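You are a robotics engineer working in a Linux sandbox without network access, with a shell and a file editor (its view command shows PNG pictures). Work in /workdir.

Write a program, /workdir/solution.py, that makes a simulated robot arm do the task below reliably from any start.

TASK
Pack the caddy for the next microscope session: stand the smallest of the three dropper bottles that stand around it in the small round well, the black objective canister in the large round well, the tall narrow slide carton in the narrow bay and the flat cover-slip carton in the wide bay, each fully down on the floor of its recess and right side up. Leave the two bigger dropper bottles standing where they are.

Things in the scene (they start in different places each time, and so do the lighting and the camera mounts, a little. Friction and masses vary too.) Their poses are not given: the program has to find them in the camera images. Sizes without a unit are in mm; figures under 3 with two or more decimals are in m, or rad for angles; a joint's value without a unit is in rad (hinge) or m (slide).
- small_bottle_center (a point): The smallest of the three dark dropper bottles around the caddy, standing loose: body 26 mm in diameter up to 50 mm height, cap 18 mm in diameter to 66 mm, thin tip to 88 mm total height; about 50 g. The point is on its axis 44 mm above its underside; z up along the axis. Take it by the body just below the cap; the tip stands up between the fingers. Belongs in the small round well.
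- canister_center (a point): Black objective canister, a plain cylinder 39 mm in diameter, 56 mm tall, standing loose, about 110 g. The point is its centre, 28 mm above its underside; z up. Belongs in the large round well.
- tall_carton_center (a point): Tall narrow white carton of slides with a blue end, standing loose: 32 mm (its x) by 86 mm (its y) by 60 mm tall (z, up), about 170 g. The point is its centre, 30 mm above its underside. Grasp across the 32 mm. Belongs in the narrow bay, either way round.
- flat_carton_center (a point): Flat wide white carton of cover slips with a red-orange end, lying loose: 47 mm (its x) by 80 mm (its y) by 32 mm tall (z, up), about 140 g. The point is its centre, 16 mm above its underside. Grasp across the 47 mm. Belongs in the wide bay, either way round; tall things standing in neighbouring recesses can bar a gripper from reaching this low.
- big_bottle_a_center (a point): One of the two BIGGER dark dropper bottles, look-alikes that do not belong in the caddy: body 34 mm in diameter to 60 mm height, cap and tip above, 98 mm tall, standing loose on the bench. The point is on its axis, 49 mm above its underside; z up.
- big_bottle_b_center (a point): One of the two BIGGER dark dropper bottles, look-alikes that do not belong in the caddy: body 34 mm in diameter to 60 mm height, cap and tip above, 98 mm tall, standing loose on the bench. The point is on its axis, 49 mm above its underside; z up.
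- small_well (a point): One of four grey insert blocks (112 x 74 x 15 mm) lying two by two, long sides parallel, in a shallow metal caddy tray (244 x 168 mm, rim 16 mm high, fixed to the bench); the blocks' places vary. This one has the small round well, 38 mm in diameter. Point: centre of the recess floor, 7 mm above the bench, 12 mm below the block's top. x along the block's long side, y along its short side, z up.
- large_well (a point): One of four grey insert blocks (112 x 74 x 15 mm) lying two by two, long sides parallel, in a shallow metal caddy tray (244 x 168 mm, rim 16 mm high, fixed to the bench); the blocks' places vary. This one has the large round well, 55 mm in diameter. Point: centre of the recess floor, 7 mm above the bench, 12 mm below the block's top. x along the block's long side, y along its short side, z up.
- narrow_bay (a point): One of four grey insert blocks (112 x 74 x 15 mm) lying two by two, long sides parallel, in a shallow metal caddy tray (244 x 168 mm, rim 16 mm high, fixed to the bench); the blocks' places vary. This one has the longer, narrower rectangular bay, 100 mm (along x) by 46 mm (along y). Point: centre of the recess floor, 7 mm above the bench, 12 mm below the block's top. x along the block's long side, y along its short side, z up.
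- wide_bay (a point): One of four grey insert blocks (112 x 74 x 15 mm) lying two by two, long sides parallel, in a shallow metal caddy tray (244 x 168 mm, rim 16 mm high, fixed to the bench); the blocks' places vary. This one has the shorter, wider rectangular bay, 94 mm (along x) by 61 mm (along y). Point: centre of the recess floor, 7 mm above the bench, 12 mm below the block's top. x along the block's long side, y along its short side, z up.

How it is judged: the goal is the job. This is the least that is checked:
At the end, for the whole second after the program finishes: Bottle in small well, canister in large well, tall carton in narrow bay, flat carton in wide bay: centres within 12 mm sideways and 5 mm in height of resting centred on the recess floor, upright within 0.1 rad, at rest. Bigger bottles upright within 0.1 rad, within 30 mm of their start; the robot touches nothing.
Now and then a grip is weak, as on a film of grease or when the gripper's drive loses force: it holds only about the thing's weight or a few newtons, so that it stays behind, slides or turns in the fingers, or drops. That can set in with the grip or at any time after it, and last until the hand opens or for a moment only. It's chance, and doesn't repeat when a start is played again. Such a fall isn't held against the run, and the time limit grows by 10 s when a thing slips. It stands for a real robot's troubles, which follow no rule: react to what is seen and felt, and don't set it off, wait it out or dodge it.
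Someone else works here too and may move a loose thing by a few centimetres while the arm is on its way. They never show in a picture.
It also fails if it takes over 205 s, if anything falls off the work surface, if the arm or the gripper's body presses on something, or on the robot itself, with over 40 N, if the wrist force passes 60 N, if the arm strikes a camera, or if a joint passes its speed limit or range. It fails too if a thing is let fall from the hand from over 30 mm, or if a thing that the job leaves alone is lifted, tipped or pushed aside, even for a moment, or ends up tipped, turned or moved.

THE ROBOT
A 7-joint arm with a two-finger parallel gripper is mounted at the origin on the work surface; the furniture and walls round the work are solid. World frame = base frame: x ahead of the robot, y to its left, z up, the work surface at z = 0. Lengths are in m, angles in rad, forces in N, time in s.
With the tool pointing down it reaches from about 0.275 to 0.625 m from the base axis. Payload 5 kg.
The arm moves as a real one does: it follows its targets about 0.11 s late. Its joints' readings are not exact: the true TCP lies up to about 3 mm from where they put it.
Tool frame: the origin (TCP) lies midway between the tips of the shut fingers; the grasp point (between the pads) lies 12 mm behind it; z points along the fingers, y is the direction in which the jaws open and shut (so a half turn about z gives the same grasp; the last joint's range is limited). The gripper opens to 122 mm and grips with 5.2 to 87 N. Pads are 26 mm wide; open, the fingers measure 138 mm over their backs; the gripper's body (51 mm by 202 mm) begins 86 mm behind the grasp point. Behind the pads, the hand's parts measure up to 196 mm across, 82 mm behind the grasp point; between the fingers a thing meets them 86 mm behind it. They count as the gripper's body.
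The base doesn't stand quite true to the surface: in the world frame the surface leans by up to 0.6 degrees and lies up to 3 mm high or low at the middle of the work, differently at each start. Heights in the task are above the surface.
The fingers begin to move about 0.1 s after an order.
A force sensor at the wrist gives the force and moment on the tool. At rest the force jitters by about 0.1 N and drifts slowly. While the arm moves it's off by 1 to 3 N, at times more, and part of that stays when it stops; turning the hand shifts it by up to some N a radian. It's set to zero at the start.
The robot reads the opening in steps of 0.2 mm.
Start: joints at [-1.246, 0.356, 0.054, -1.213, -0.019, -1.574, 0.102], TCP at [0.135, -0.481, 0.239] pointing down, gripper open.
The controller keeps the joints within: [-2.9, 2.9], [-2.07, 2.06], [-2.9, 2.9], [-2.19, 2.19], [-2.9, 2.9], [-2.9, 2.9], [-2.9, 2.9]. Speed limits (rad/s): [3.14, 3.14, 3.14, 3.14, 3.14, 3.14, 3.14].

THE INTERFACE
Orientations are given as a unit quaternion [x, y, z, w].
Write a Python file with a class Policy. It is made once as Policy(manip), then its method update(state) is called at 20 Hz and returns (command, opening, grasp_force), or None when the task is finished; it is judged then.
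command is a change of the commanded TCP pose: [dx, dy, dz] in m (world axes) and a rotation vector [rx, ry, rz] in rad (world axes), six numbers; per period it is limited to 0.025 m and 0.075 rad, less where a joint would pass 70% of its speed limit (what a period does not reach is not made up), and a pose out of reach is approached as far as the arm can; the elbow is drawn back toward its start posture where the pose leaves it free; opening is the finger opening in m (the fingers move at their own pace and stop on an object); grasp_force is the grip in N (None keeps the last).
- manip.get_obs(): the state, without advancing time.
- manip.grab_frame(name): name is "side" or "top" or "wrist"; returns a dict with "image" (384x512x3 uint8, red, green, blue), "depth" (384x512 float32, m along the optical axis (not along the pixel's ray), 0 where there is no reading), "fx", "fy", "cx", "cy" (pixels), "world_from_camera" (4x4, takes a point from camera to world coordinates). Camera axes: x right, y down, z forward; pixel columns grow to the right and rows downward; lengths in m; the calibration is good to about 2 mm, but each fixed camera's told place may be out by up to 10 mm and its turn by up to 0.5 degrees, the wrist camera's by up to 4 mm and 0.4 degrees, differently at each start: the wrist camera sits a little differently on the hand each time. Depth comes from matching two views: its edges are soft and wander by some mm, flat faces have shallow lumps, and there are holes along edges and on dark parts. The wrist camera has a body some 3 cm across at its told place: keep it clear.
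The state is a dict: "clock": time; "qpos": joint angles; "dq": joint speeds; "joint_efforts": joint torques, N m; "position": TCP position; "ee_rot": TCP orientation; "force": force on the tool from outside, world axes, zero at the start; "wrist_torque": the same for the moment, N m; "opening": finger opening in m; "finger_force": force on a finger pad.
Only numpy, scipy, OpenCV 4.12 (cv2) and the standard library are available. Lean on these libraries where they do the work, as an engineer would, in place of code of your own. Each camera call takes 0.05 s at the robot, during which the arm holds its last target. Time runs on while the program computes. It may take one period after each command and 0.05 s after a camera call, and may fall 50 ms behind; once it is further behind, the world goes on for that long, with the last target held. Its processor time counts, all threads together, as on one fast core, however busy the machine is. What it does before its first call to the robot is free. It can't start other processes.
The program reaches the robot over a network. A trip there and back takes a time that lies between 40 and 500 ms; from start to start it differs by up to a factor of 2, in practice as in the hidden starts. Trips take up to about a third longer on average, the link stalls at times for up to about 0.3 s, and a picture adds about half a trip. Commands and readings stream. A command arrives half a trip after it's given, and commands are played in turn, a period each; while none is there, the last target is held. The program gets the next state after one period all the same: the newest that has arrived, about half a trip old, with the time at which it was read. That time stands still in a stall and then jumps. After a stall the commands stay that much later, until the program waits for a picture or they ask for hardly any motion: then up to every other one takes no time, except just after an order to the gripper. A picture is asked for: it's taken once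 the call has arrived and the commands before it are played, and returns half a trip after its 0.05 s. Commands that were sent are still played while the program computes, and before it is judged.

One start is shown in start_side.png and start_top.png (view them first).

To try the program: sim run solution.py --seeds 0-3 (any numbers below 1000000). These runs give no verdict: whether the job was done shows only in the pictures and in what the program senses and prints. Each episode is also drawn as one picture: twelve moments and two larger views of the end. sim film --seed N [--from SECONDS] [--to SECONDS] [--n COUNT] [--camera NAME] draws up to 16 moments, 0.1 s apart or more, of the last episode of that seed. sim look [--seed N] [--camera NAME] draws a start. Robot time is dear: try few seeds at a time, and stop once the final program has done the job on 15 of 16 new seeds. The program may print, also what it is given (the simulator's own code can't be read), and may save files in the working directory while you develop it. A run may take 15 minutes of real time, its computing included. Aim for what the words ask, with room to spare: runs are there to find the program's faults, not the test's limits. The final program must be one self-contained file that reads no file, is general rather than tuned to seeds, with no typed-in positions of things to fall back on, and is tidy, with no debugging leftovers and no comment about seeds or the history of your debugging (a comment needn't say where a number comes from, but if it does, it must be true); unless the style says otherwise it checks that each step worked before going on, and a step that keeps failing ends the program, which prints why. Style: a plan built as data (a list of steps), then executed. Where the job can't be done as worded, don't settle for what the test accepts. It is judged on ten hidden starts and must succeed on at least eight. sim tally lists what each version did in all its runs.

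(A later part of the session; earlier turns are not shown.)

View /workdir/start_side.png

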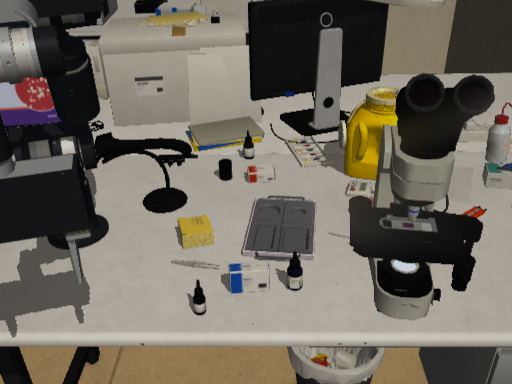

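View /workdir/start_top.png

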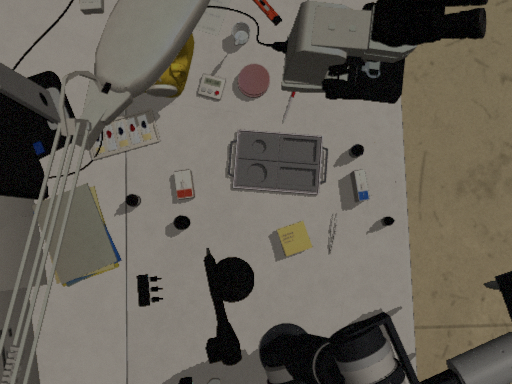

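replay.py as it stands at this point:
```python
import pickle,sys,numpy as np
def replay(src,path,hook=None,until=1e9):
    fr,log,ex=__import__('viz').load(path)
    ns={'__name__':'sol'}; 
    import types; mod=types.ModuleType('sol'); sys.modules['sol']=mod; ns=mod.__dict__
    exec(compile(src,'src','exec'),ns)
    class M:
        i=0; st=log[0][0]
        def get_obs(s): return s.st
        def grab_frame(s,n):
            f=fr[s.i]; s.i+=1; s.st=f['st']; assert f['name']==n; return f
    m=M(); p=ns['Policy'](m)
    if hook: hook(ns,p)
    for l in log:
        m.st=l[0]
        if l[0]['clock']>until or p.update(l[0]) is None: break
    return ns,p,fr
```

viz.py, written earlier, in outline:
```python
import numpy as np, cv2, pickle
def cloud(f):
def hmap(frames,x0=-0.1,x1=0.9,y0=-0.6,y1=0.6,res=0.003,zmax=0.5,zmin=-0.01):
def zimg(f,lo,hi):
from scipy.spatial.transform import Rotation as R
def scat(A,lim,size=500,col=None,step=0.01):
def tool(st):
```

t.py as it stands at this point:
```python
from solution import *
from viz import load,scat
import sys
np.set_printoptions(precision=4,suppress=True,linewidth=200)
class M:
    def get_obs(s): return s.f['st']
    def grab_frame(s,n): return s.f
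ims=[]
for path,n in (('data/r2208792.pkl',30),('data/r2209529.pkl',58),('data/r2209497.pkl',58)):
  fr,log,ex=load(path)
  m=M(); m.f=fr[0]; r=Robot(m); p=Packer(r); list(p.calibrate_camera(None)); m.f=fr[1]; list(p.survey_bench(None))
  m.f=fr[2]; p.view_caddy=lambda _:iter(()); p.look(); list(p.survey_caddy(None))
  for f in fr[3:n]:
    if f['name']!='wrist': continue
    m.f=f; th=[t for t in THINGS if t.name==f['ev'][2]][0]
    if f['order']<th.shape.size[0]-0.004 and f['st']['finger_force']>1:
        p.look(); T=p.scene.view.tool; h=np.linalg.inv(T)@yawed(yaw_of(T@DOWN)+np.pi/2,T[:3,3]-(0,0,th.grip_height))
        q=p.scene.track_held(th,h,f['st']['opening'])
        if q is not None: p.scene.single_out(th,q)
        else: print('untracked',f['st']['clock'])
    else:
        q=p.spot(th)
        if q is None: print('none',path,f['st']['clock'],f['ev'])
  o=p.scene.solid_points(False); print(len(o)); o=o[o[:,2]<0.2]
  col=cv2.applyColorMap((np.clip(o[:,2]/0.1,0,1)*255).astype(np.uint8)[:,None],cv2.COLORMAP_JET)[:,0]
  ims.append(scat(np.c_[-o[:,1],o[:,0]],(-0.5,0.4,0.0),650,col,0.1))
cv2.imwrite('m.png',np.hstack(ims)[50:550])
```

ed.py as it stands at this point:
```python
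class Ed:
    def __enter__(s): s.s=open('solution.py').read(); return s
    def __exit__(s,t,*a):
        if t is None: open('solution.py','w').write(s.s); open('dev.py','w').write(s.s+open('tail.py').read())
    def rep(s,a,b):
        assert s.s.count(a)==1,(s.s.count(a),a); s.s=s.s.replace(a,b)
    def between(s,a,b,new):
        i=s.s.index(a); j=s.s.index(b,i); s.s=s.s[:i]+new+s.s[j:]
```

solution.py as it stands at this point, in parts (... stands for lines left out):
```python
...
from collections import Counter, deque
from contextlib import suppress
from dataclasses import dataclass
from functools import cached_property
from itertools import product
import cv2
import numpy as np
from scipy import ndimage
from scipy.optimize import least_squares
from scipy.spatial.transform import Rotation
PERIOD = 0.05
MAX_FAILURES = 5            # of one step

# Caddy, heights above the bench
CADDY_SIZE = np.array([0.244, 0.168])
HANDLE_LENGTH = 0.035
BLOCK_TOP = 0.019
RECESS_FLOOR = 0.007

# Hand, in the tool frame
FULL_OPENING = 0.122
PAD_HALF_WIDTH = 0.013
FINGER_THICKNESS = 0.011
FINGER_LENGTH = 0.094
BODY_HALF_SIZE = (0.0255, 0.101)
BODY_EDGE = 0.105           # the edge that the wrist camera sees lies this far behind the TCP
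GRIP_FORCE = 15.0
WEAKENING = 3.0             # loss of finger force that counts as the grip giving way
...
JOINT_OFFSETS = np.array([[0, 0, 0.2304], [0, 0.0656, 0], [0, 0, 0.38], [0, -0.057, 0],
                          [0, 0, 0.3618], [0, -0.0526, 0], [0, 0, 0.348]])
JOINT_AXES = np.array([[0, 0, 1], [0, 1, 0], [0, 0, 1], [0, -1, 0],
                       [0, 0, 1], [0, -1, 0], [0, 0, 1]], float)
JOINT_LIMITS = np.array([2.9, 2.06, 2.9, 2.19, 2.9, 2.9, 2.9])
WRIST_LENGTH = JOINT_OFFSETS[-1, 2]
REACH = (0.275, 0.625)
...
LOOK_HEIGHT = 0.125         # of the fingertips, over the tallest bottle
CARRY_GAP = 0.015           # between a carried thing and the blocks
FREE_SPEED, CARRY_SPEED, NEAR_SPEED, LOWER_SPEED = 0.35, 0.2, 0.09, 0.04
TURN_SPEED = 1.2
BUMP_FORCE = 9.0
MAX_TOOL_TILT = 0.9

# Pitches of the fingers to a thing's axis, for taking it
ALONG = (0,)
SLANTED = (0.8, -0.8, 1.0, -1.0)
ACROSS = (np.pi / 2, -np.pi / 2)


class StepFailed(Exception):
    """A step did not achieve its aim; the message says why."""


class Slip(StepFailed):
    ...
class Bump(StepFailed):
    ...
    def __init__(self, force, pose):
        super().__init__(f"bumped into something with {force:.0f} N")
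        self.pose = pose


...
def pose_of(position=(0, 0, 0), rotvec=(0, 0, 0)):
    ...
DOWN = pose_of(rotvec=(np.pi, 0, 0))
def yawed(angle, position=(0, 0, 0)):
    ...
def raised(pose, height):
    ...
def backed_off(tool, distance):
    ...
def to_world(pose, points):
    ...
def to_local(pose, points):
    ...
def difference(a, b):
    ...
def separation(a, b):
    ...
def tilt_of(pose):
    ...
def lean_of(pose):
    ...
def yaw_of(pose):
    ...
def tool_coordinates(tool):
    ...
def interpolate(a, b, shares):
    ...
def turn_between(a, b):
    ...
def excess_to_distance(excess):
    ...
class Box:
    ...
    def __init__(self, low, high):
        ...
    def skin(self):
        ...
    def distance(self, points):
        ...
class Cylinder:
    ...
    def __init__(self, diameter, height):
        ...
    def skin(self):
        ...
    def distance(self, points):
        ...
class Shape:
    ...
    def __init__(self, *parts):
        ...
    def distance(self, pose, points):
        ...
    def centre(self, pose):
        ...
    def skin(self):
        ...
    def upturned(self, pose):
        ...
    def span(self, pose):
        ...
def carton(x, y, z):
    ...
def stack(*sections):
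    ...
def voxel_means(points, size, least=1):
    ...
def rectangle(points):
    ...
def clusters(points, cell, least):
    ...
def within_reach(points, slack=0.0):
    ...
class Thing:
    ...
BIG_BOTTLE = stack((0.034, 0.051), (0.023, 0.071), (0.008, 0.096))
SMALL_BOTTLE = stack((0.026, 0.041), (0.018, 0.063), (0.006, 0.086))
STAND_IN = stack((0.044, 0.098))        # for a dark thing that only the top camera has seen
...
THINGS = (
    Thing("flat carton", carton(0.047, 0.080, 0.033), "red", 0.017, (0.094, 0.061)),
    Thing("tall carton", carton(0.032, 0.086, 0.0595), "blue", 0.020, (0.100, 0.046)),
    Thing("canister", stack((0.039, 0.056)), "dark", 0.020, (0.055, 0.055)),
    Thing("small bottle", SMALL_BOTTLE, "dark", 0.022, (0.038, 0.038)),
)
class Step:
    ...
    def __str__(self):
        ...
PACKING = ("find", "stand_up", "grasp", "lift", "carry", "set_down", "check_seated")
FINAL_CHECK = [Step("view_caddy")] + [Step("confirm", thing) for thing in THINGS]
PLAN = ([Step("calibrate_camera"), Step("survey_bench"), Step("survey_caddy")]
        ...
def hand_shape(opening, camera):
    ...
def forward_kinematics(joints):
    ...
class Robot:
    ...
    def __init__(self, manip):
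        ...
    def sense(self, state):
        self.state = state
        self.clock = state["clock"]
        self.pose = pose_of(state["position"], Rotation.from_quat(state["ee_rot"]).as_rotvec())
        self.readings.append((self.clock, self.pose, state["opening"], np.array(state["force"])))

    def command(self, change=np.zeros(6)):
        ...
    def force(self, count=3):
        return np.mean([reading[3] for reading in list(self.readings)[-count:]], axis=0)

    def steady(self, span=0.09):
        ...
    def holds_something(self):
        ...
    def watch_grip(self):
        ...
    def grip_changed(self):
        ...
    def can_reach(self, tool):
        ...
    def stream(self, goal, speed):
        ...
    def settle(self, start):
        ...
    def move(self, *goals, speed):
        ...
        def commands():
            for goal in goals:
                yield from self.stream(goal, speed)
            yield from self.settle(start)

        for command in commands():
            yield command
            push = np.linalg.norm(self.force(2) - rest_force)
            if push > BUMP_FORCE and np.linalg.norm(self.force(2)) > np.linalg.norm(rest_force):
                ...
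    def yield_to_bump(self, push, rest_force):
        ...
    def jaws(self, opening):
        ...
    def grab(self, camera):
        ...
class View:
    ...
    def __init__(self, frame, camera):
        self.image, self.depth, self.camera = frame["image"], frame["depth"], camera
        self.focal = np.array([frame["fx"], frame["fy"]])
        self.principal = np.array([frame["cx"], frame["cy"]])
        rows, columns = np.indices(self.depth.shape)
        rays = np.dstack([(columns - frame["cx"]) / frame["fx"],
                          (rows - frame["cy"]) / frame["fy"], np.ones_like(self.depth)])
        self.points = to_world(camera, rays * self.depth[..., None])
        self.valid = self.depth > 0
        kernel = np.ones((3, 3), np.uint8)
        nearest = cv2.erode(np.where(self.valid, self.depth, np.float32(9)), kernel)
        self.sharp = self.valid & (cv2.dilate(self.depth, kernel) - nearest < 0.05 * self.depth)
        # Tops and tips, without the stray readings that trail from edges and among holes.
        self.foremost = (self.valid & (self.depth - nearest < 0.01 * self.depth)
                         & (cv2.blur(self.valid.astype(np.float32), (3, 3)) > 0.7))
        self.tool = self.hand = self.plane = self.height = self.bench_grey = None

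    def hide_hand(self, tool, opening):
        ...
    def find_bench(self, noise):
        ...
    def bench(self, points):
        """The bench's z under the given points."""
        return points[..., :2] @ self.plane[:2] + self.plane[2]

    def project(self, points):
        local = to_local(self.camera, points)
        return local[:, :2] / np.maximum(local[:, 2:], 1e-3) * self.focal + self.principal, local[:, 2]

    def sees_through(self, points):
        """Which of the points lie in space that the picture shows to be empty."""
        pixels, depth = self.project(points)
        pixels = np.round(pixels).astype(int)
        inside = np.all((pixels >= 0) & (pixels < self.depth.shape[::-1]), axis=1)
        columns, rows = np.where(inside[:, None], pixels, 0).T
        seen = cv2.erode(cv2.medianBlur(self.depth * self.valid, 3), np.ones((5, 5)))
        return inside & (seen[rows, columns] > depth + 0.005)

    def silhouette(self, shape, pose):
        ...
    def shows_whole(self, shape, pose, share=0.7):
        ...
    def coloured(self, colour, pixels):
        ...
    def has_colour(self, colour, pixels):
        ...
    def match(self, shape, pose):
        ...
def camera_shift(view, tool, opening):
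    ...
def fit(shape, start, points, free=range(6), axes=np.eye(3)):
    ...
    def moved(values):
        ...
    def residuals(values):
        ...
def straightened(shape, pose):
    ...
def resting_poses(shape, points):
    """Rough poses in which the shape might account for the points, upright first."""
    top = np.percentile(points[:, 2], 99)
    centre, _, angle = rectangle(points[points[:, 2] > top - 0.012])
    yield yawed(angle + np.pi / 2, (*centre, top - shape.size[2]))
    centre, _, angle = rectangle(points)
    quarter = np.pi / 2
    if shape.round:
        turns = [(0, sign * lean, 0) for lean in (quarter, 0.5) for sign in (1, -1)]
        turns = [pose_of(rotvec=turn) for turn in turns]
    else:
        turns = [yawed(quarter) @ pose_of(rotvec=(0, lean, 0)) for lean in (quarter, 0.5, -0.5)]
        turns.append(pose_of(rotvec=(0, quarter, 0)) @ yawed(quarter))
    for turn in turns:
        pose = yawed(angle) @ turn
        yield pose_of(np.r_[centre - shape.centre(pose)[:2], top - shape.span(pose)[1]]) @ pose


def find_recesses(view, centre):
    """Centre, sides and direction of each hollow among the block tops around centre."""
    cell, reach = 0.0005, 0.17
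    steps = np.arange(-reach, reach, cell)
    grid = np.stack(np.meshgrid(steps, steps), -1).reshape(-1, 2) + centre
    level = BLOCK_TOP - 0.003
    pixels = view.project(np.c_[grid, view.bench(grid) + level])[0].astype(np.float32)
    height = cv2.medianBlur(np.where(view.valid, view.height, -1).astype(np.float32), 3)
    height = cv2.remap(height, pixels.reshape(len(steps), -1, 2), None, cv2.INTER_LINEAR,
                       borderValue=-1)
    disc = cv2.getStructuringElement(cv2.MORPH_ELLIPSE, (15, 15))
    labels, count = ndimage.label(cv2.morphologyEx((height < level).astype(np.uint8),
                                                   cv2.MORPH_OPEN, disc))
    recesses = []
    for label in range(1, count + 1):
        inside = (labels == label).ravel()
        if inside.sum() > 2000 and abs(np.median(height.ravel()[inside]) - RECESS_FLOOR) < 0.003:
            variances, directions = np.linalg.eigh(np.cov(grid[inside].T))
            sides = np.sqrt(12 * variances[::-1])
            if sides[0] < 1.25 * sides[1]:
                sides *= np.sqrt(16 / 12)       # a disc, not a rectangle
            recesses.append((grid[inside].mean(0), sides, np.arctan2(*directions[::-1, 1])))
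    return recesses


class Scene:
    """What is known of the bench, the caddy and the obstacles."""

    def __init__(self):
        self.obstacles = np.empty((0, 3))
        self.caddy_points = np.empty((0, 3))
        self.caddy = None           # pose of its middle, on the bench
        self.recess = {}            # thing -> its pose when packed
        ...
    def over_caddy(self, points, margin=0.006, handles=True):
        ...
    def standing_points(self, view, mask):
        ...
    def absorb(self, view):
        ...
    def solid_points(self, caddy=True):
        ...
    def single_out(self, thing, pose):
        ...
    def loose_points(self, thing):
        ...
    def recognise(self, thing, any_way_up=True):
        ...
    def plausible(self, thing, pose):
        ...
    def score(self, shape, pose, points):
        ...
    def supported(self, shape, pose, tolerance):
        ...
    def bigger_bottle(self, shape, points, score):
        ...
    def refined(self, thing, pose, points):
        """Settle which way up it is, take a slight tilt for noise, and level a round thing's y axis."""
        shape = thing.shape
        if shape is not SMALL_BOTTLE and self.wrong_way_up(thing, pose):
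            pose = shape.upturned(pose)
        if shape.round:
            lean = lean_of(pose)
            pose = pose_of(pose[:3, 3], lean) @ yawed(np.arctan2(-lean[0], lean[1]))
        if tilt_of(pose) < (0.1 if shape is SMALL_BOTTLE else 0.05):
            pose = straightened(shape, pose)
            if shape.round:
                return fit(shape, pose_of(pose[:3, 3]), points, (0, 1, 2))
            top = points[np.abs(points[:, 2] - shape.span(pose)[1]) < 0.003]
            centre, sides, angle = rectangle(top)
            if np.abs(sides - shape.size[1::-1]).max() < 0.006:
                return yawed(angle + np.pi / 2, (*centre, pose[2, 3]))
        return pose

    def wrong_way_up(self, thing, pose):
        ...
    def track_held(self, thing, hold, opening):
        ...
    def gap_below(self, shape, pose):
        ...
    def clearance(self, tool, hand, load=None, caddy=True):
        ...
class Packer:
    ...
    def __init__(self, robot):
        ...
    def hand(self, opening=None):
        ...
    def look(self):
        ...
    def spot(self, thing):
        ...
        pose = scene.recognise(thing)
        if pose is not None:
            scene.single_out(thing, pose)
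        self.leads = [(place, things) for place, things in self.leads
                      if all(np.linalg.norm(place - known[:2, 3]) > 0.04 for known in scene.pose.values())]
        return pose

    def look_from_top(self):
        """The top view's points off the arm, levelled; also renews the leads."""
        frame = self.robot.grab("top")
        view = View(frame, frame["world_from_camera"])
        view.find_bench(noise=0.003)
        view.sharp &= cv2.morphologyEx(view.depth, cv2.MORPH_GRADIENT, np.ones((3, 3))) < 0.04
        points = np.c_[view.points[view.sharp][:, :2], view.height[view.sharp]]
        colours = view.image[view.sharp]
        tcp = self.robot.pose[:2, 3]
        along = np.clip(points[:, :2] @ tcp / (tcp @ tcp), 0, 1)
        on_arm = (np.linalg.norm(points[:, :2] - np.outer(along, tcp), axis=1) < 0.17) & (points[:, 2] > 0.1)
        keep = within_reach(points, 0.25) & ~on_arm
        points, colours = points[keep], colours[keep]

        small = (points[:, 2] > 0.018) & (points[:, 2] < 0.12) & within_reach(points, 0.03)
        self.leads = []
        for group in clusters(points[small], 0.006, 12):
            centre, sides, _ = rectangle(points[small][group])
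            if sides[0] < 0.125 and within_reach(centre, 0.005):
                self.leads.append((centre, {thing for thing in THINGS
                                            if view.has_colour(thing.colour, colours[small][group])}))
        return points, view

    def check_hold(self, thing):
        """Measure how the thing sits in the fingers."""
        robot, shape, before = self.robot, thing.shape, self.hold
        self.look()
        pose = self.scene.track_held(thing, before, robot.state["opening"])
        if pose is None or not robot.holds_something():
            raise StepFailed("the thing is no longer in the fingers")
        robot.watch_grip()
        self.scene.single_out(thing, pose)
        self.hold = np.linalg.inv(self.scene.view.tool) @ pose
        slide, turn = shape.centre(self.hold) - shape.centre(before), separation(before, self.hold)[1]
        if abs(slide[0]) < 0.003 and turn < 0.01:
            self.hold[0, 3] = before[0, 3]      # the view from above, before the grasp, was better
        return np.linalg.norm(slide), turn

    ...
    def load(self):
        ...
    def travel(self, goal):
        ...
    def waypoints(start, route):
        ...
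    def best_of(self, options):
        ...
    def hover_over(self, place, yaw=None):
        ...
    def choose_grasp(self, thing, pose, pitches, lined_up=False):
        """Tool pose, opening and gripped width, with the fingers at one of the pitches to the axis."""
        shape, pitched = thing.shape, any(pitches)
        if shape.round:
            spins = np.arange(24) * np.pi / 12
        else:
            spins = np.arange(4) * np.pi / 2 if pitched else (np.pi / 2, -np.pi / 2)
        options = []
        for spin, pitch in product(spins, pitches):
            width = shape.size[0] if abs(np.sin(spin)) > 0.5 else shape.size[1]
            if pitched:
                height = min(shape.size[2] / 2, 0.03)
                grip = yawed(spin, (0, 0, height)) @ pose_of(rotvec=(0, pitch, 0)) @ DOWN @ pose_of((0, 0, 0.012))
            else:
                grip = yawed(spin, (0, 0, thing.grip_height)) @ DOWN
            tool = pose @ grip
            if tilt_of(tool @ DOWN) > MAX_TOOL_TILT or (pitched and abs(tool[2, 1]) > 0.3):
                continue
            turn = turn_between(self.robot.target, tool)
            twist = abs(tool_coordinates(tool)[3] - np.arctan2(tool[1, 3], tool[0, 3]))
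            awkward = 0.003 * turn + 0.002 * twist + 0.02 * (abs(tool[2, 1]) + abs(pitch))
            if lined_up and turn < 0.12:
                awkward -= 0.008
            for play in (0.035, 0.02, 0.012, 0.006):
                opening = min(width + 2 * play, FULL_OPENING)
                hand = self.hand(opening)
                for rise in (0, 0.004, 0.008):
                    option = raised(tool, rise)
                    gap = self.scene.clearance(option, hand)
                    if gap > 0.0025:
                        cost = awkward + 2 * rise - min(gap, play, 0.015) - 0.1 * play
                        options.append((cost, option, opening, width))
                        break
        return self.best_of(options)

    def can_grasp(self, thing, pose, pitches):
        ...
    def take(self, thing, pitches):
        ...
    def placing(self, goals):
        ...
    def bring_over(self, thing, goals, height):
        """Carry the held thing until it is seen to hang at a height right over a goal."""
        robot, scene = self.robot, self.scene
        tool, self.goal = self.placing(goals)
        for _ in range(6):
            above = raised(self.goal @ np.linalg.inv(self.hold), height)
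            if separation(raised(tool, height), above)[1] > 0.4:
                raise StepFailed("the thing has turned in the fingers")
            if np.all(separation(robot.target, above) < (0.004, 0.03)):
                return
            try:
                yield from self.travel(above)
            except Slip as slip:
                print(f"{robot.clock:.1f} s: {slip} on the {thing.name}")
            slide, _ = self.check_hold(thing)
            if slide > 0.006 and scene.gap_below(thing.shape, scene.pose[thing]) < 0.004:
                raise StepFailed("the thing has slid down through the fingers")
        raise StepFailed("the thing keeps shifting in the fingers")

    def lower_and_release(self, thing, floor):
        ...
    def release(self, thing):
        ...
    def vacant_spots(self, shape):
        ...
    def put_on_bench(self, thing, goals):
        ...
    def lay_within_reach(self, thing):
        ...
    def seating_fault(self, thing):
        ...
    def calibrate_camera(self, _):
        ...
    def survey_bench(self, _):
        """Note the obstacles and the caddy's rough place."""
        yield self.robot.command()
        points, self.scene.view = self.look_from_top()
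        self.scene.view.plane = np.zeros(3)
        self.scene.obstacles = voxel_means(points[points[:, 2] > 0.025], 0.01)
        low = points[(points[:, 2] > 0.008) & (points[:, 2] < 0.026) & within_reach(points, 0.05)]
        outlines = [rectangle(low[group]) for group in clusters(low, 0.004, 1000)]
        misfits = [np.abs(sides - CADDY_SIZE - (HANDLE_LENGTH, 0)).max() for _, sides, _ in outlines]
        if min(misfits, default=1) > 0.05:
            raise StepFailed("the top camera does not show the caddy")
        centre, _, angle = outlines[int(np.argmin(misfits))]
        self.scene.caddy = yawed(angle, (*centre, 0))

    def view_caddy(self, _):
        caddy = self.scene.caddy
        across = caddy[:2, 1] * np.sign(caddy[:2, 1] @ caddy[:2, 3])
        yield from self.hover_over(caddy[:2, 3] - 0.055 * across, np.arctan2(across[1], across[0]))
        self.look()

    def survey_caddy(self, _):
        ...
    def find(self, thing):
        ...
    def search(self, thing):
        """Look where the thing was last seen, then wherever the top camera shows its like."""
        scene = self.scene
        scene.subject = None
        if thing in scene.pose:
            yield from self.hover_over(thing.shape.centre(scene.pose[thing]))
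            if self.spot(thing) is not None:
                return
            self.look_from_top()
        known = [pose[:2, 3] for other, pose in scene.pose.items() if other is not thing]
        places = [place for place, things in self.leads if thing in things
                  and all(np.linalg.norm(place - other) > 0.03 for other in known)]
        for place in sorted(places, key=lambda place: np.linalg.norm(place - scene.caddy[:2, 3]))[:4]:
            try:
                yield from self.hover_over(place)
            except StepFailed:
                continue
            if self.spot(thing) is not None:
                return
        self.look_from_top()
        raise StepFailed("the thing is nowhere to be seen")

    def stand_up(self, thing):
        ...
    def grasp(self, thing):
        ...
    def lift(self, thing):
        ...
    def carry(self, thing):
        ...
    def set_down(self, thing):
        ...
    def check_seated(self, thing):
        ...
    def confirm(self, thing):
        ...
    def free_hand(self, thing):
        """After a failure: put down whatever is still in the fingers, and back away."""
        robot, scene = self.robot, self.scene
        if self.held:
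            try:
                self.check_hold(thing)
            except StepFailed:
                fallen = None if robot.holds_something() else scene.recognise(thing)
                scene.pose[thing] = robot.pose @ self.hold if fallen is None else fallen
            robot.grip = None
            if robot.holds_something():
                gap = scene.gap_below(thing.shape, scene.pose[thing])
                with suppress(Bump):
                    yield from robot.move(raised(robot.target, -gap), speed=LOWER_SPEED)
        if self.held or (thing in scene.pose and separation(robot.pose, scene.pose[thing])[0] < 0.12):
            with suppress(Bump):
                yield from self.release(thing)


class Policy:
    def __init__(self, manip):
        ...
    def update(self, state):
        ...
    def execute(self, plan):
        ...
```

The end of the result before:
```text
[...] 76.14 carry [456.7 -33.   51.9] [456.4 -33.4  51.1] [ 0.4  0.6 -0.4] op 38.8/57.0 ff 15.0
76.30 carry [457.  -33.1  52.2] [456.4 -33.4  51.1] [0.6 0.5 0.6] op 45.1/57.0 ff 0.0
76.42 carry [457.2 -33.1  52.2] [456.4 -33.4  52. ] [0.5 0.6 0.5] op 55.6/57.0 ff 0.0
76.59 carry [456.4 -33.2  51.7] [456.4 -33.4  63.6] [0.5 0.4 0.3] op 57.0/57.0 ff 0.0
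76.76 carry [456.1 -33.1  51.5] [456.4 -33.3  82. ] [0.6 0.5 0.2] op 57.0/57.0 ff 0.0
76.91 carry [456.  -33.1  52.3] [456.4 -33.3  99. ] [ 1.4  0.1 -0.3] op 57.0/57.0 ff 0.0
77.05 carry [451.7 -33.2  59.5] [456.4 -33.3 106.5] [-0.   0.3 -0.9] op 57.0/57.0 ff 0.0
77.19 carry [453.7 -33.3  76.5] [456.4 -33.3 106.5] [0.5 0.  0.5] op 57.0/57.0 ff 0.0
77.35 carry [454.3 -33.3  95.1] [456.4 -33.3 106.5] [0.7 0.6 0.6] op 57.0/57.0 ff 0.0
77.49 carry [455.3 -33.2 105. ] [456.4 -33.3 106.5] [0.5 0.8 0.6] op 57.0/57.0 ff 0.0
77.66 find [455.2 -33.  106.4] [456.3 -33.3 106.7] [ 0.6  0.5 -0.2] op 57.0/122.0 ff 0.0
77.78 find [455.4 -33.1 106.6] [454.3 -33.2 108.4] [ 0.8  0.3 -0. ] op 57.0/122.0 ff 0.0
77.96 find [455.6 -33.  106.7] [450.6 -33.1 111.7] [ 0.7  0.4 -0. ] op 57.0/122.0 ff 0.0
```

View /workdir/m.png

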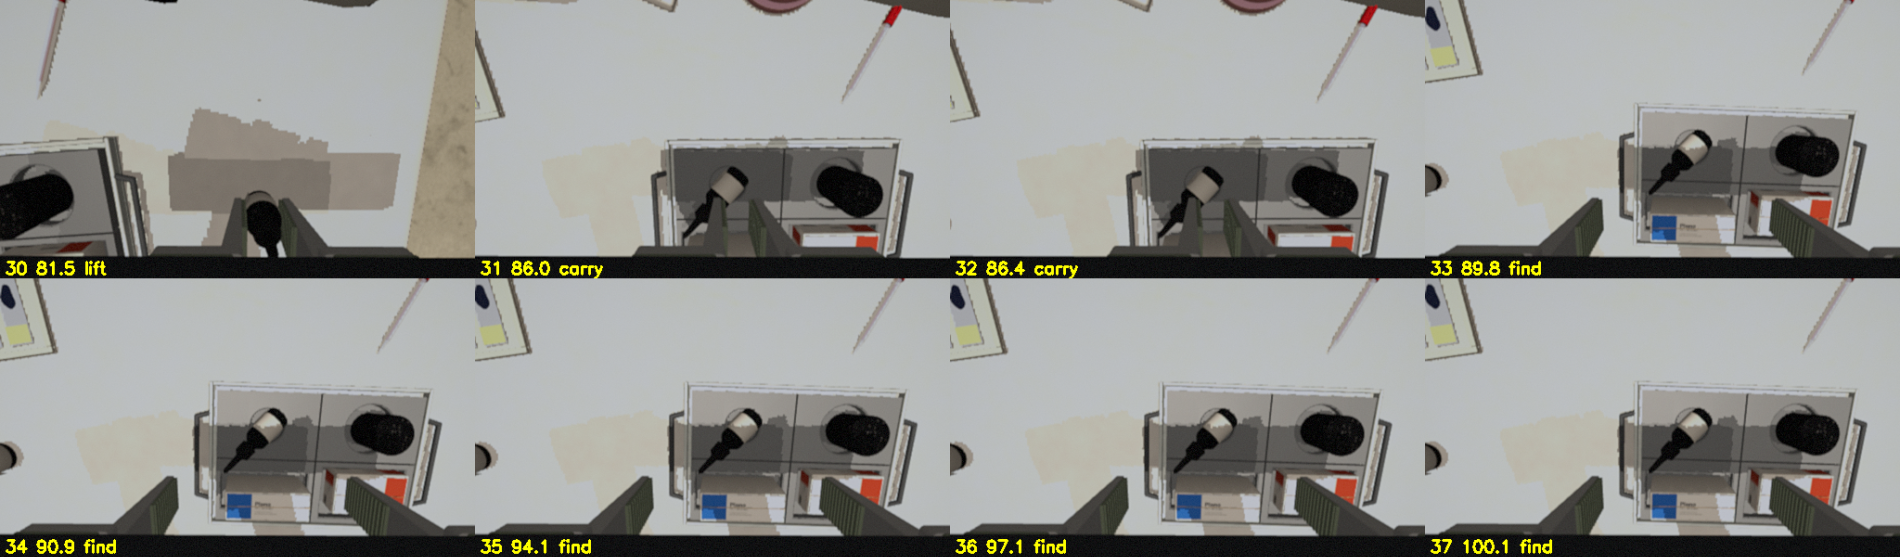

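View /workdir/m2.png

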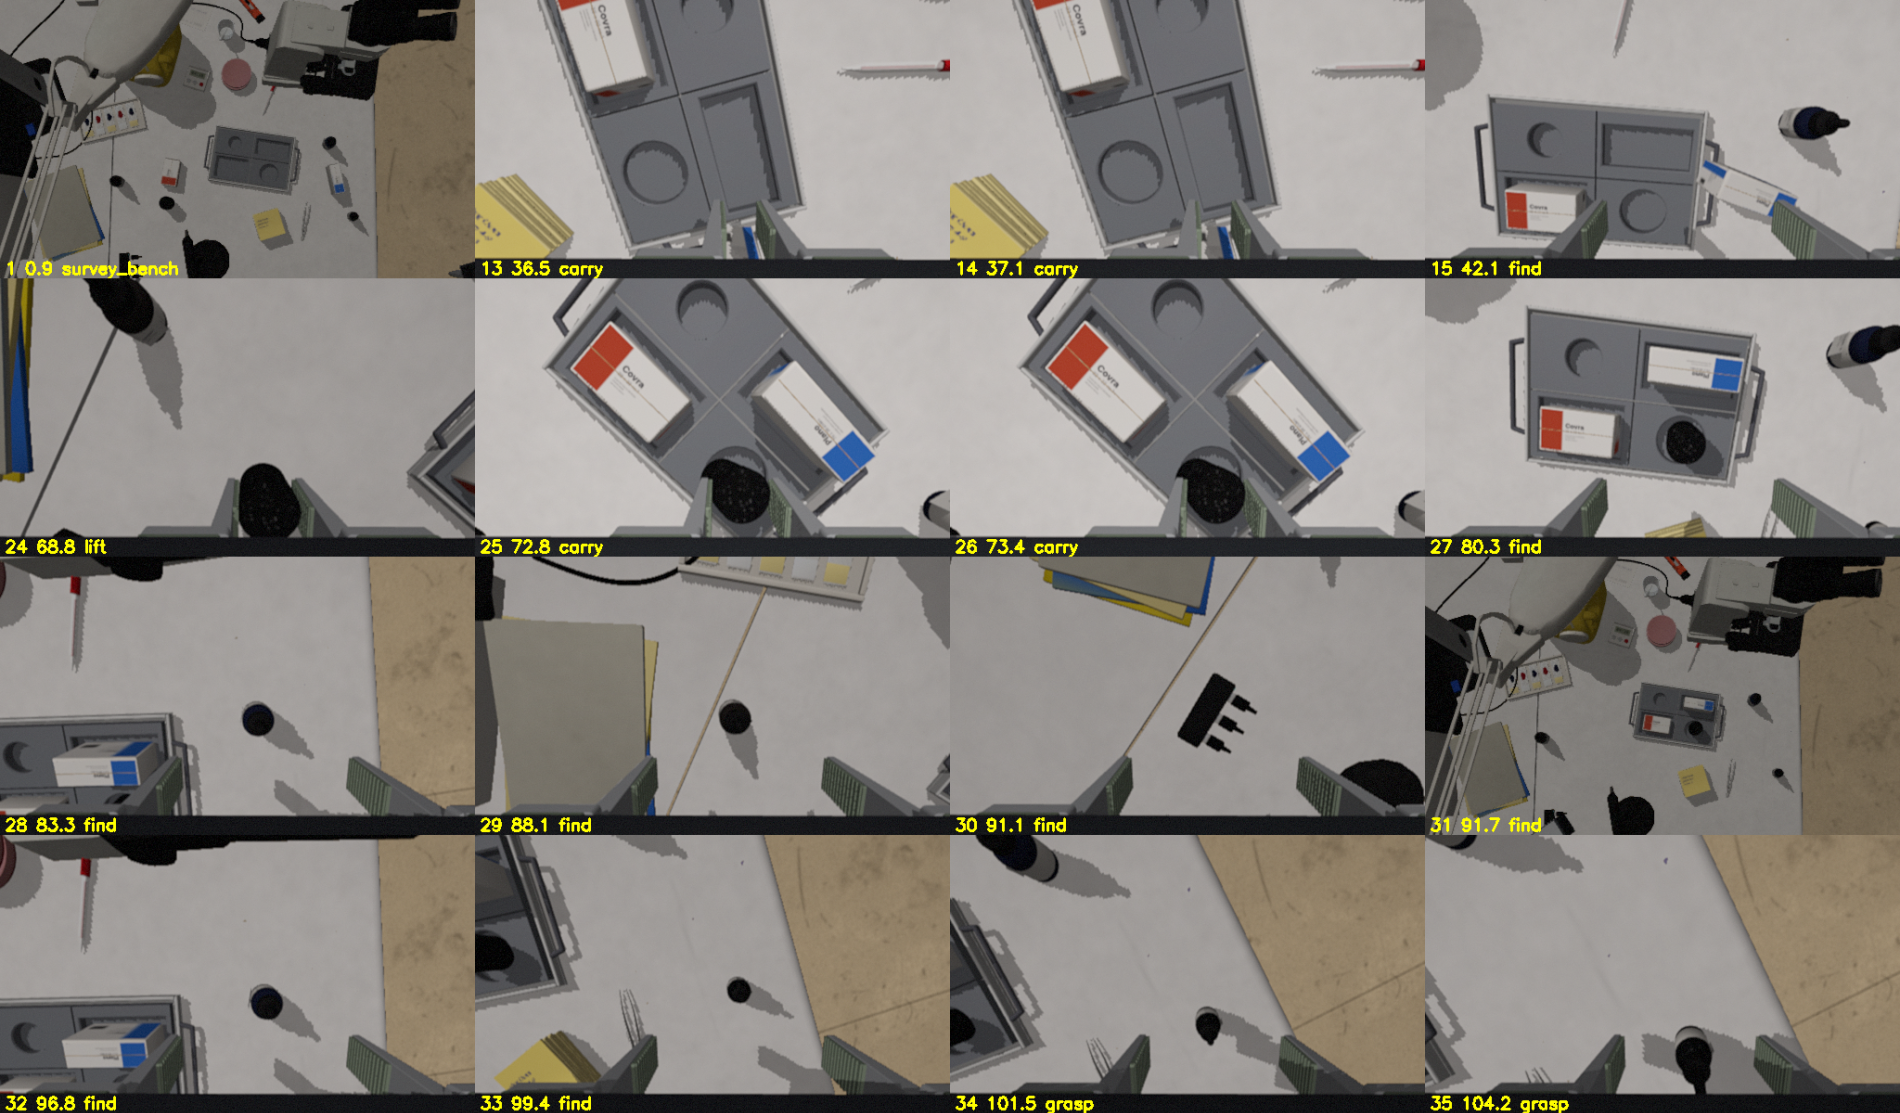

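```bash
cd /workdir; cat > t.py <<'E'
from replay import *
import io,contextlib
with contextlib.redirect_stdout(io.StringIO()): ns,p,fr=replay(open('dev2.py').read(),'data/r2212420.pkl',None,89.9)
globals().update({k:v for k,v in ns.items() if not k.startswith('_')})
P=p.packer; th=THINGS[3]; q=P.scene.pose[th]; print(q,tilt_of(q),P.scene.view.bench(q[:3,3]))
for height in (0.03,0.038):
 for pitch in (0.5,0.8,1.0,1.2,1.57):
  for spin,sg in ((0,1),(0,-1),(np.pi,1),(np.pi,-1)):
    tool=q@yawed(spin,(0,0,height))@pose_of(rotvec=(0,sg*pitch,0))@DOWN@pose_of((0,0,0.012))
    if tilt_of(tool@DOWN)>0.9: continue
    print(height,pitch*sg,round(spin),tool[:3,3],'tilt %.2f'%tilt_of(tool@DOWN),[round(1000*P.scene.clearance(raised(tool,r),P.hand(o)),1) for o in (0.05,0.038) for r in (0,0.004,0.008)],P.robot.can_reach(tool))
with contextlib.redirect_stdout(io.StringIO()): ns,p,fr=replay(open('dev3.py').read(),'data/r2213722.pkl',None,72.9)
print('rec',p.packer.scene.recognise(ns['THINGS'][2]))
from viz import zimg,cv2
f=fr[1]; cv2.imwrite('m.png',cv2.resize(np.hstack([f['image'][100:280,80:420,::-1],zimg(f,-0.01,0.08)[100:280,80:420]]),None,fx=2.7,fy=2.7,interpolation=0))
E
python3 t.py
```

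View /workdir/m.png

```text
[[-0.1968 -0.6388 -0.7438  0.5575]
 [ 0.1634 -0.7694  0.6176  0.0846]
 [-0.9667 -0.      0.2557  0.0197]
 [ 0.      0.      0.      1.    ]] 1.3121813600253944 -0.0014578611457549927
0.03 -0.5 0 [0.5419 0.0976 0.0191] tilt 0.81 [np.float64(-5.9), np.float64(-3.3), np.float64(-2.6), np.float64(-5.9), np.float64(-4.4), np.float64(-2.7)] False
0.03 0.5 3 [0.5419 0.0976 0.0191] tilt 0.81 [np.float64(-5.9), np.float64(-3.3), np.float64(-2.6), np.float64(-5.9), np.float64(-4.4), np.float64(-2.7)] False
0.03 -0.8 0 [0.5397 0.0994 0.0169] tilt 0.51 [np.float64(-5.0), np.float64(-2.3), np.float64(0.5), np.float64(-3.8), np.float64(-2.0), np.float64(0.5)] True
0.03 0.8 3 [0.5397 0.0994 0.0169] tilt 0.51 [np.float64(-5.0), np.float64(-2.3), np.float64(0.5), np.float64(-3.8), np.float64(-2.0), np.float64(0.5)] True
0.03 -1.0 0 [0.538  0.1008 0.016 ] tilt 0.31 [np.float64(-4.4), np.float64(-1.5), np.float64(1.5), np.float64(-3.5), np.float64(-1.5), np.float64(1.6)] True
0.03 1.0 3 [0.538  0.1008 0.016 ] tilt 0.31 [np.float64(-4.4), np.float64(-1.5), np.float64(1.5), np.float64(-3.5), np.float64(-1.5), np.float64(1.6)] True
0.03 -1.2 0 [0.5362 0.1023 0.0155] tilt 0.11 [np.float64(-3.2), np.float64(-0.4), np.float64(3.6), np.float64(-3.5), np.float64(-0.3), np.float64(3.7)] True
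0.03 1.2 3 [0.5362 0.1023 0.0155] tilt 0.11 [np.float64(-3.2), np.float64(-0.4), np.float64(3.6), np.float64(-3.5), np.float64(-0.3), np.float64(3.7)] True
0.03 -1.57 0 [0.5329 0.1051 0.0158] tilt 0.26 [np.float64(-3.3), np.float64(-1.8), np.float64(1.8), np.float64(-4.5), np.float64(-1.8), np.float64(2.1)] True
0.03 1.57 3 [0.5329 0.1051 0.0158] tilt 0.26 [np.float64(-3.3), np.float64(-1.8), np.float64(1.8), np.float64(-4.5), np.float64(-1.8), np.float64(2.1)] True
0.038 -0.5 0 [0.536  0.1025 0.0212] tilt 0.81 [np.float64(-4.9), np.float64(-4.9), np.float64(-3.3), np.float64(-4.7), np.float64(-4.4), np.float64(-4.4)] False
0.038 0.5 3 [0.536  0.1025 0.0212] tilt 0.81 [np.float64(-4.9), np.float64(-4.9), np.float64(-3.3), np.float64(-4.7), np.float64(-4.4), np.float64(-4.4)] False
0.038 -0.8 0 [0.5338 0.1043 0.019 ] tilt 0.51 [np.float64(-3.2), np.float64(-1.1), np.float64(0.9), np.float64(-3.7), np.float64(-1.2), np.float64(2.1)] True
0.038 0.8 3 [0.5338 0.1043 0.019 ] tilt 0.51 [np.float64(-3.2), np.float64(-1.1), np.float64(0.9), np.float64(-3.7), np.float64(-1.2), np.float64(2.1)] True
0.038 -1.0 0 [0.5321 0.1057 0.018 ] tilt 0.31 [np.float64(-3.6), np.float64(-0.1), np.float64(3.8), np.float64(-2.9), np.float64(-0.1), np.float64(3.6)] True
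0.038 1.0 3 [0.5321 0.1057 0.018 ] tilt 0.31 [np.float64(-3.6), np.float64(-0.1), np.float64(3.8), np.float64(-2.9), np.float64(-0.1), np.float64(3.6)] True
0.038 -1.2 0 [0.5303 0.1072 0.0175] tilt 0.11 [np.float64(-2.0), np.float64(1.8), np.float64(5.8), np.float64(-1.8), np.float64(1.8), np.float64(5.8)] True
0.038 1.2 3 [0.5303 0.1072 0.0175] tilt 0.11 [np.float64(-2.0), np.float64(1.8), np.float64(5.8), np.float64(-1.8), np.float64(1.8), np.float64(5.8)] True
0.038 -1.57 0 [0.5269 0.1101 0.0178] tilt 0.26 [np.float64(-2.0), np.float64(0.0), np.float64(4.0), np.float64(-2.6), np.float64(0.0), np.float64(4.0)] True
0.038 1.57 3 [0.5269 0.1101 0.0178] tilt 0.26 [np.float64(-2.0), np.float64(0.0), np.float64(4.0), np.float64(-2.6), np.float64(0.0), np.float64(4.0)] True
rec [[ 0.7483  0.622   0.2308  0.4479]
 [-0.5943  0.783  -0.1833 -0.0237]
 [-0.2947  0.      0.9556  0.0121]
 [ 0.      0.      0.      1.    ]]
```

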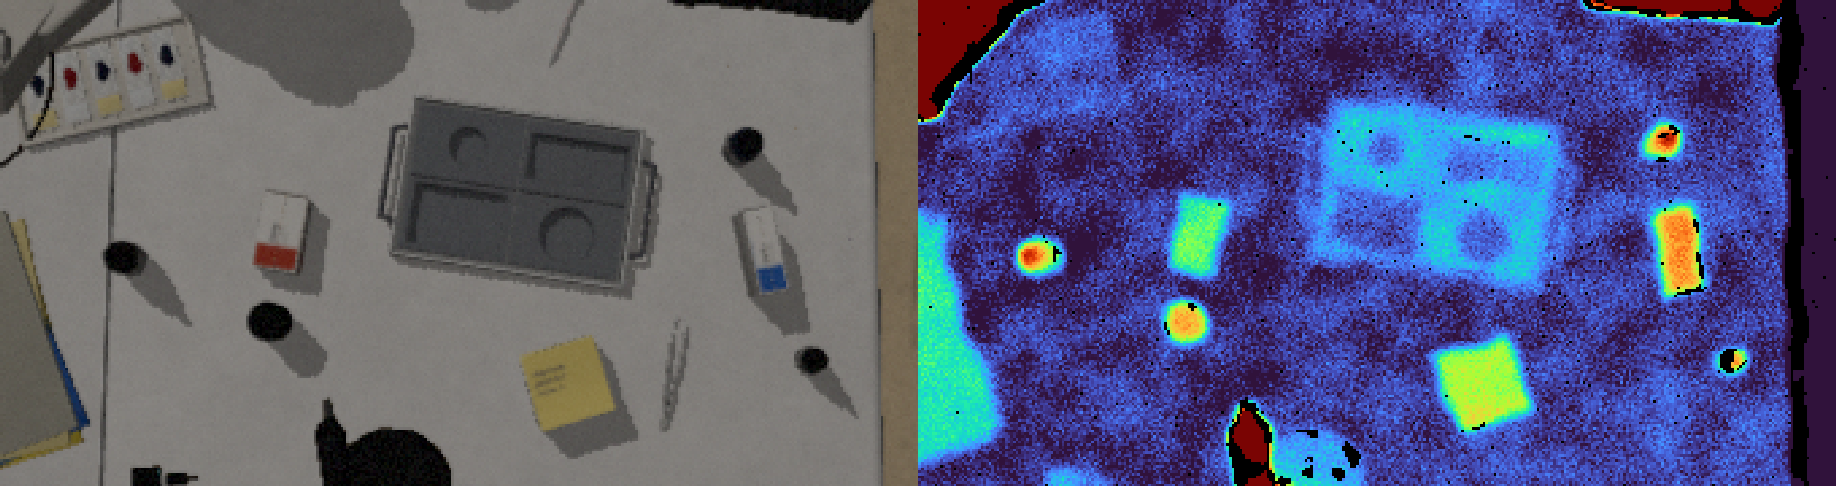

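```bash
cd /workdir; python3 - <<'E'
from ed import Ed
with Ed() as e:
    e.between('    def look_from_top','    def check_hold','''    def look_from_top(self):
        frame = self.robot.grab("top")
        view = View(frame, frame["world_from_camera"])
        view.find_bench(noise=0.003)
        return view

    def renew_leads(self, view):
        """Note the small things around the caddy in a top view."""
        centre = self.scene.caddy[:2, 3]
        self.leads = [(place, {thing for thing in THINGS if view.has_colour(thing.colour, pixels)})
                      for place, pixels in small_blobs(view)
                      if within_reach(place, 0.005) and np.linalg.norm(place - centre) < SEARCH_RADIUS]

''')
    e.rep('''class Scene:
''','''def small_blobs(view):
    """Place and pixel colours of each small thing in a top view; dark ones may lack depth."""
    tall = cv2.dilate((view.valid & (view.height > 0.12)).astype(np.uint8), np.ones((5, 5))) > 0
    low = view.valid & (view.height > 0.018) & ~tall
    mask = (low | (~view.valid & view.coloured("dark", view.image))).astype(np.uint8)
    labels, count = ndimage.label(cv2.morphologyEx(mask, cv2.MORPH_OPEN, np.ones((3, 3))))
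    eye = view.camera[:3, 3]
    for label in range(1, count + 1):
        blob = labels == label
        if blob.sum() < 30 or tall[blob].any():
            continue
        height = np.median(view.height[blob & low]) if np.any(blob & low) else 0.04
        rays = view.rays[blob] @ view.camera[:3, :3].T
        points = eye + rays * (view.bench(eye) + height - eye[2]) / rays[:, 2:]
        centre, sides, _ = rectangle(points)
        if sides[0] < 0.125:
            yield centre, view.image[blob]


def find_caddy(view):
    """The caddy's rough pose: where a top view is most like a low plateau of its size."""
    cell = 0.004
    steps = np.arange(-REACH[1] - 0.2, REACH[1] + 0.2, cell)
    grid = np.stack(np.meshgrid(steps, steps), -1)
    height = view.sample(np.where(view.valid, view.height, 1), grid, BLOCK_TOP / 2)
    plateau = np.where(height < 0.028, np.clip(height / 0.012, 0, 1), 0).astype(np.float32)
    local = np.stack(np.meshgrid(*[np.arange(-50, 51) * cell] * 2), -1)
    best = (0.35, None)
    for angle in np.arange(0, np.pi, np.radians(5)):
        excess = (np.abs(local @ yawed(angle)[:2, :2]) - CADDY_SIZE / 2).max(-1)
        inside, around = excess < 0, (excess > 0.005) & (excess < 0.035)
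        contrast = cv2.filter2D(plateau, -1, inside / inside.sum() - around / around.sum())
        peak = np.unravel_index(np.argmax(contrast * within_reach(grid)), contrast.shape)
        if contrast[peak] > best[0]:
            best = (contrast[peak], yawed(angle, (*grid[peak], 0)))
    return best[1]


class Scene:
''')
    e.rep('''        rays = np.dstack([(columns - frame["cx"]) / frame["fx"],
                          (rows - frame["cy"]) / frame["fy"], np.ones_like(self.depth)])
        self.points = to_world(camera, rays * self.depth[..., None])''','''        self.rays = np.dstack([(columns - frame["cx"]) / frame["fx"],
                               (rows - frame["cy"]) / frame["fy"], np.ones_like(self.depth)])
        self.points = to_world(camera, self.rays * self.depth[..., None])''')
    e.rep('''    def sees_through(''','''    def sample(self, picture, grid, height):
        """A per-pixel quantity, read where a grid of (x, y) at some height above the bench appears."""
        places = grid.reshape(-1, 2)
        pixels = self.project(np.c_[places, self.bench(places) + height])[0].astype(np.float32)
        return cv2.remap(cv2.medianBlur(picture.astype(np.float32), 3), pixels.reshape(grid.shape),
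                         None, cv2.INTER_LINEAR, borderValue=-1)

    def sees_through(''')
    e.between('    grid = np.stack(np.meshgrid(steps, steps), -1).reshape(-1, 2) + centre','    disc =','''    grid = np.stack(np.meshgrid(steps, steps), -1) + centre
    level = BLOCK_TOP - 0.003
    height = view.sample(np.where(view.valid, view.height, -1), grid, level)
''')
    e.rep('inside = (labels == label).ravel()','inside = labels == label')
    e.rep('height.ravel()[inside]','height[inside]')
    e.between('        points, self.scene.view = self.look_from_top()','    def view_caddy','''        scene, view = self.scene, self.look_from_top()
        scene.caddy = find_caddy(view)
        if scene.caddy is None:
            raise StepFailed("the top camera does not show the caddy")
        self.renew_leads(view)

        solid = (view.valid & (view.height > 0.025)
                 & (cv2.morphologyEx(view.depth, cv2.MORPH_GRADIENT, np.ones((3, 3))) < 0.04))
        points = np.c_[view.points[solid][:, :2], view.height[solid]]
        tcp = self.robot.pose[:2, 3]
        along = np.clip(points[:, :2] @ tcp / (tcp @ tcp), 0, 1)
        arm = (np.linalg.norm(points[:, :2] - np.outer(along, tcp), axis=1) < 0.17) & (points[:, 2] > 0.1)
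        scene.obstacles = voxel_means(points[within_reach(points, 0.25) & ~arm], 0.01)
        view.plane = np.zeros(3)        # the wrist camera will measure the bench better
        scene.view = view

''')
    e.s=e.s.replace('            self.look_from_top()\n','            self.renew_leads(self.look_from_top())\n').replace('        self.look_from_top()\n','        self.renew_leads(self.look_from_top())\n')
    e.rep('RECESS_FLOOR = 0.007\n','RECESS_FLOOR = 0.007\nSEARCH_RADIUS = 0.44         # the things stand around the caddy, no farther from it than this\n'.replace('0.44         #','0.44        #'))
    # grasps of lying things
    e.rep('ACROSS = (np.pi / 2, -np.pi / 2)','ACROSS = (1.25, -1.25, np.pi / 2, -np.pi / 2)')
    e.between('        for spin, pitch in product(spins, pitches):','            tool = pose @ grip','''        for spin, pitch, height in product(spins, pitches, (0.029, 0.038) if pitched else [thing.grip_height]):
            width = shape.size[0] if abs(np.sin(spin)) > 0.5 else shape.size[1]
            grip = yawed(spin, (0, 0, height)) @ pose_of(rotvec=(0, pitch, 0)) @ DOWN
            if pitched:
                grip = backed_off(grip, -0.012)     # the pads, not the tips, go to the axis
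''')
    e.rep("awkward = 0.003 * turn + 0.002 * twist + 0.02 * (abs(tool[2, 1]) + abs(pitch))","awkward = 0.003 * turn + 0.002 * twist + 0.02 * (abs(tool[2, 1]) + abs(pitch)) + 0.3 * height")
    e.rep('''        if shape.round:
            lying = yawed(yaw_of(lying)) @ pose_of(rotvec=(0, np.pi / 2, 0))
''','''        upmost = lying[:3, np.argmax(np.abs(lying[2, :3]))]
        level = Rotation.align_vectors([(0, 0, np.sign(upmost[2]))], [upmost])[0]
        lying = pose_of(rotvec=level.as_rotvec()) @ lying
''')
    # force guard
    e.rep('return np.mean([reading[3]','return np.median([reading[3]')
    e.s=e.s.replace('self.force(2)','self.force()')
    e.rep('''        self.readings.append((self.clock, self.pose, state["opening"], np.array(state["force"])))
''','''        if not self.readings or self.clock > self.readings[-1][0]:
            self.readings.append((self.clock, self.pose, state["opening"], np.array(state["force"])))
''')
    e.rep('''            except Slip as slip:
                print(f"{robot.clock:.1f} s: {slip} on the {thing.name}")
''','''            except (Slip, Bump) as trouble:
                print(f"{robot.clock:.1f} s: while carrying the {thing.name}, {trouble}")
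''')
    e.rep('f"bumped into something with','f"the hand bumped into something with')
    e.rep('''                fallen = None if robot.holds_something() else scene.recognise(thing)
''','''                fallen = scene.recognise(thing)
''')
    e.rep('''raised(robot.target, -gap), speed=LOWER_SPEED)''','''raised(robot.target, -gap), speed=LOWER_SPEED / 2)''')
E
cat > t.py <<'E'
from solution import *
from viz import load
import glob,time,pickle
np.set_printoptions(precision=3,suppress=True,linewidth=200)
class M:
    def get_obs(s): return s.f['st']
    def grab_frame(s,n): return s.f
zs=[]
for path in sorted(glob.glob('data/r*.pkl')):
  fr,log,ex=load(path)
  m=M(); m.f=fr[0]; r=Robot(m); p=Packer(r); list(p.calibrate_camera(None)); m.f=fr[1]; t=time.time(); list(p.survey_bench(None)); t=time.time()-t
  c=p.scene.caddy; m.f=fr[2]; p.view_caddy=lambda _:iter(()); p.look(); list(p.survey_caddy(None))
  print(path[5:13],'%.2f'%t,r.mount[:3,3]-r.told_mount[:3,3],c[:2,3]-ex['caddy'][:2,3],round((yaw_of(c)-yaw_of(ex['caddy'])+1.57)%3.1416-1.57,2),[(l[0].round(2).tolist(),''.join(sorted(t.name[0] for t in l[1]))) for l in p.leads])
E
OMP_NUM_THREADS=1 python3 t.py
```

```text
r2197485 0.31 [0.002 0.003 0.   ] [-0.002  0.015] 0.06 [([0.54, -0.19], 'cs'), ([0.45, 0.27], 'f'), ([0.44, -0.19], 't'), ([0.44, 0.42], 'cs'), ([0.35, 0.28], 'cs'), ([0.34, -0.28], 'cs'), ([0.3, -0.02], ''), ([0.28, 0.22], 'cs')]
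r2198875 0.28 [ 0.003 -0.001 -0.001] [0.012 0.001] 0.04 [([0.57, -0.2], 'cs'), ([0.45, -0.22], 'f'), ([0.46, 0.27], 't'), ([0.47, 0.42], 'cs'), ([0.38, 0.27], 'cs'), ([0.35, -0.28], 'cs'), ([0.32, -0.03], '')]
r2198952 0.27 [-0.003 -0.001 -0.001] [0.006 0.001] -0.01 [([0.55, -0.22], 'cs'), ([0.46, 0.26], 'f'), ([0.44, -0.22], 't'), ([0.43, 0.41], 'cs'), ([0.35, 0.28], 'cs'), ([0.31, -0.03], ''), ([0.33, -0.28], 'cs')]
r2198962 0.28 [-0.001  0.    -0.004] [-0.003  0.008] 0.04 [([0.54, -0.21], 'cs'), ([0.45, 0.27], 't'), ([0.43, -0.2], 'f'), ([0.42, 0.42], 'cs'), ([0.35, 0.27], 'cs'), ([0.3, -0.02], ''), ([0.33, -0.27], 'cs'), ([0.24, 0.16], 'cs')]
r2199281 0.29 [-0.     0.     0.001] [ 0.003 -0.009] -0.02 [([0.54, -0.22], 'cs'), ([0.46, 0.25], 'f'), ([0.43, -0.22], 't'), ([0.45, 0.42], 'cs'), ([0.36, 0.26], 'cs'), ([0.34, -0.28], 'cs'), ([0.31, -0.04], '')]
r2199985 0.28 [ 0.    -0.001  0.002] [ 0.005 -0.001] 0.05 [([0.54, -0.21], 'cs'), ([0.46, 0.26], 'f'), ([0.45, -0.22], 't'), ([0.41, 0.43], 'cs'), ([0.36, 0.27], 'cs'), ([0.31, -0.03], ''), ([0.33, -0.28], 'cs'), ([0.29, 0.21], 'cs')]
r2200042 0.27 [0.    0.001 0.   ] [0.006 0.002] -0.0 [([0.55, -0.21], 'cs'), ([0.46, 0.26], 't'), ([0.45, -0.23], 'f'), ([0.44, 0.43], 'cs'), ([0.37, 0.26], 'cs'), ([0.34, -0.28], 'cs'), ([0.32, -0.03], ''), ([0.26, 0.13], 'cs')]
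r2202042 0.28 [-0.003 -0.001 -0.001] [0.006 0.001] -0.01 [([0.55, -0.22], 'cs'), ([0.46, 0.26], 'f'), ([0.44, -0.22], 't'), ([0.43, 0.41], 'cs'), ([0.35, 0.28], 'cs'), ([0.31, -0.03], ''), ([0.33, -0.28], 'cs')]
r2204140 0.28 [-0.003 -0.001 -0.001] [0.006 0.001] -0.01 [([0.55, -0.22], 'cs'), ([0.46, 0.26], 'f'), ([0.44, -0.22], 't'), ([0.43, 0.41], 'cs'), ([0.35, 0.28], 'cs'), ([0.31, -0.03], ''), ([0.33, -0.28], 'cs')]
r2208792 0.28 [0.001 0.001 0.   ] [ 0.001 -0.002] 0.02 [([0.54, -0.22], 'cs'), ([0.46, 0.26], 'f'), ([0.44, -0.22], 't'), ([0.47, 0.4], 'cs'), ([0.37, 0.26], 'cs'), ([0.34, -0.29], 'cs'), ([0.31, -0.03], '')]
r2209497 0.29 [ 0.    -0.001  0.   ] [0.014 0.006] 0.0 [([0.57, -0.19], 'cs'), ([0.46, 0.27], 't'), ([0.47, 0.41], 'cs'), ([0.45, -0.22], 'f'), ([0.36, 0.27], 'cs'), ([0.35, -0.28], 'cs'), ([0.32, -0.03], '')]
r2209529 0.30 [ 0.002  0.003 -0.003] [-0.     0.008] 0.02 [([0.54, -0.19], 'cs'), ([0.45, 0.26], 't'), ([0.43, -0.22], 'f'), ([0.43, 0.41], 'cs'), ([0.36, 0.28], 'cs'), ([0.33, -0.28], 'cs'), ([0.31, -0.02], '')]
r2212420 0.28 [0.001 0.001 0.   ] [ 0.001 -0.002] 0.02 [([0.54, -0.22], 'cs'), ([0.46, 0.26], 'f'), ([0.44, -0.22], 't'), ([0.47, 0.4], 'cs'), ([0.37, 0.26], 'cs'), ([0.34, -0.29], 'cs'), ([0.31, -0.03], '')]
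r2212764 0.28 [ 0.    -0.001  0.   ] [0.014 0.006] 0.01 [([0.57, -0.19], 'cs'), ([0.46, 0.27], 't'), ([0.47, 0.41], 'cs'), ([0.45, -0.22], 'f'), ([0.36, 0.27], 'cs'), ([0.35, -0.28], 'cs'), ([0.32, -0.03], '')]
r2213557 0.29 [ 0.002  0.003 -0.003] [-0.     0.008] 0.02 [([0.54, -0.19], 'cs'), ([0.45, 0.26], 't'), ([0.43, -0.22], 'f'), ([0.43, 0.41], 'cs'), ([0.36, 0.28], 'cs'), ([0.33, -0.28], 'cs'), ([0.31, -0.02], '')]
r2213722 0.29 [ 0.003 -0.001 -0.002] [-0.006  0.002] -0.01 [([0.54, -0.21], 'cs'), ([0.44, 0.26], 'f'), ([0.43, -0.22], 't'), ([0.42, 0.42], 'cs'), ([0.36, 0.27], 'cs'), ([0.3, -0.03], ''), ([0.32, -0.28], 'cs')]
```

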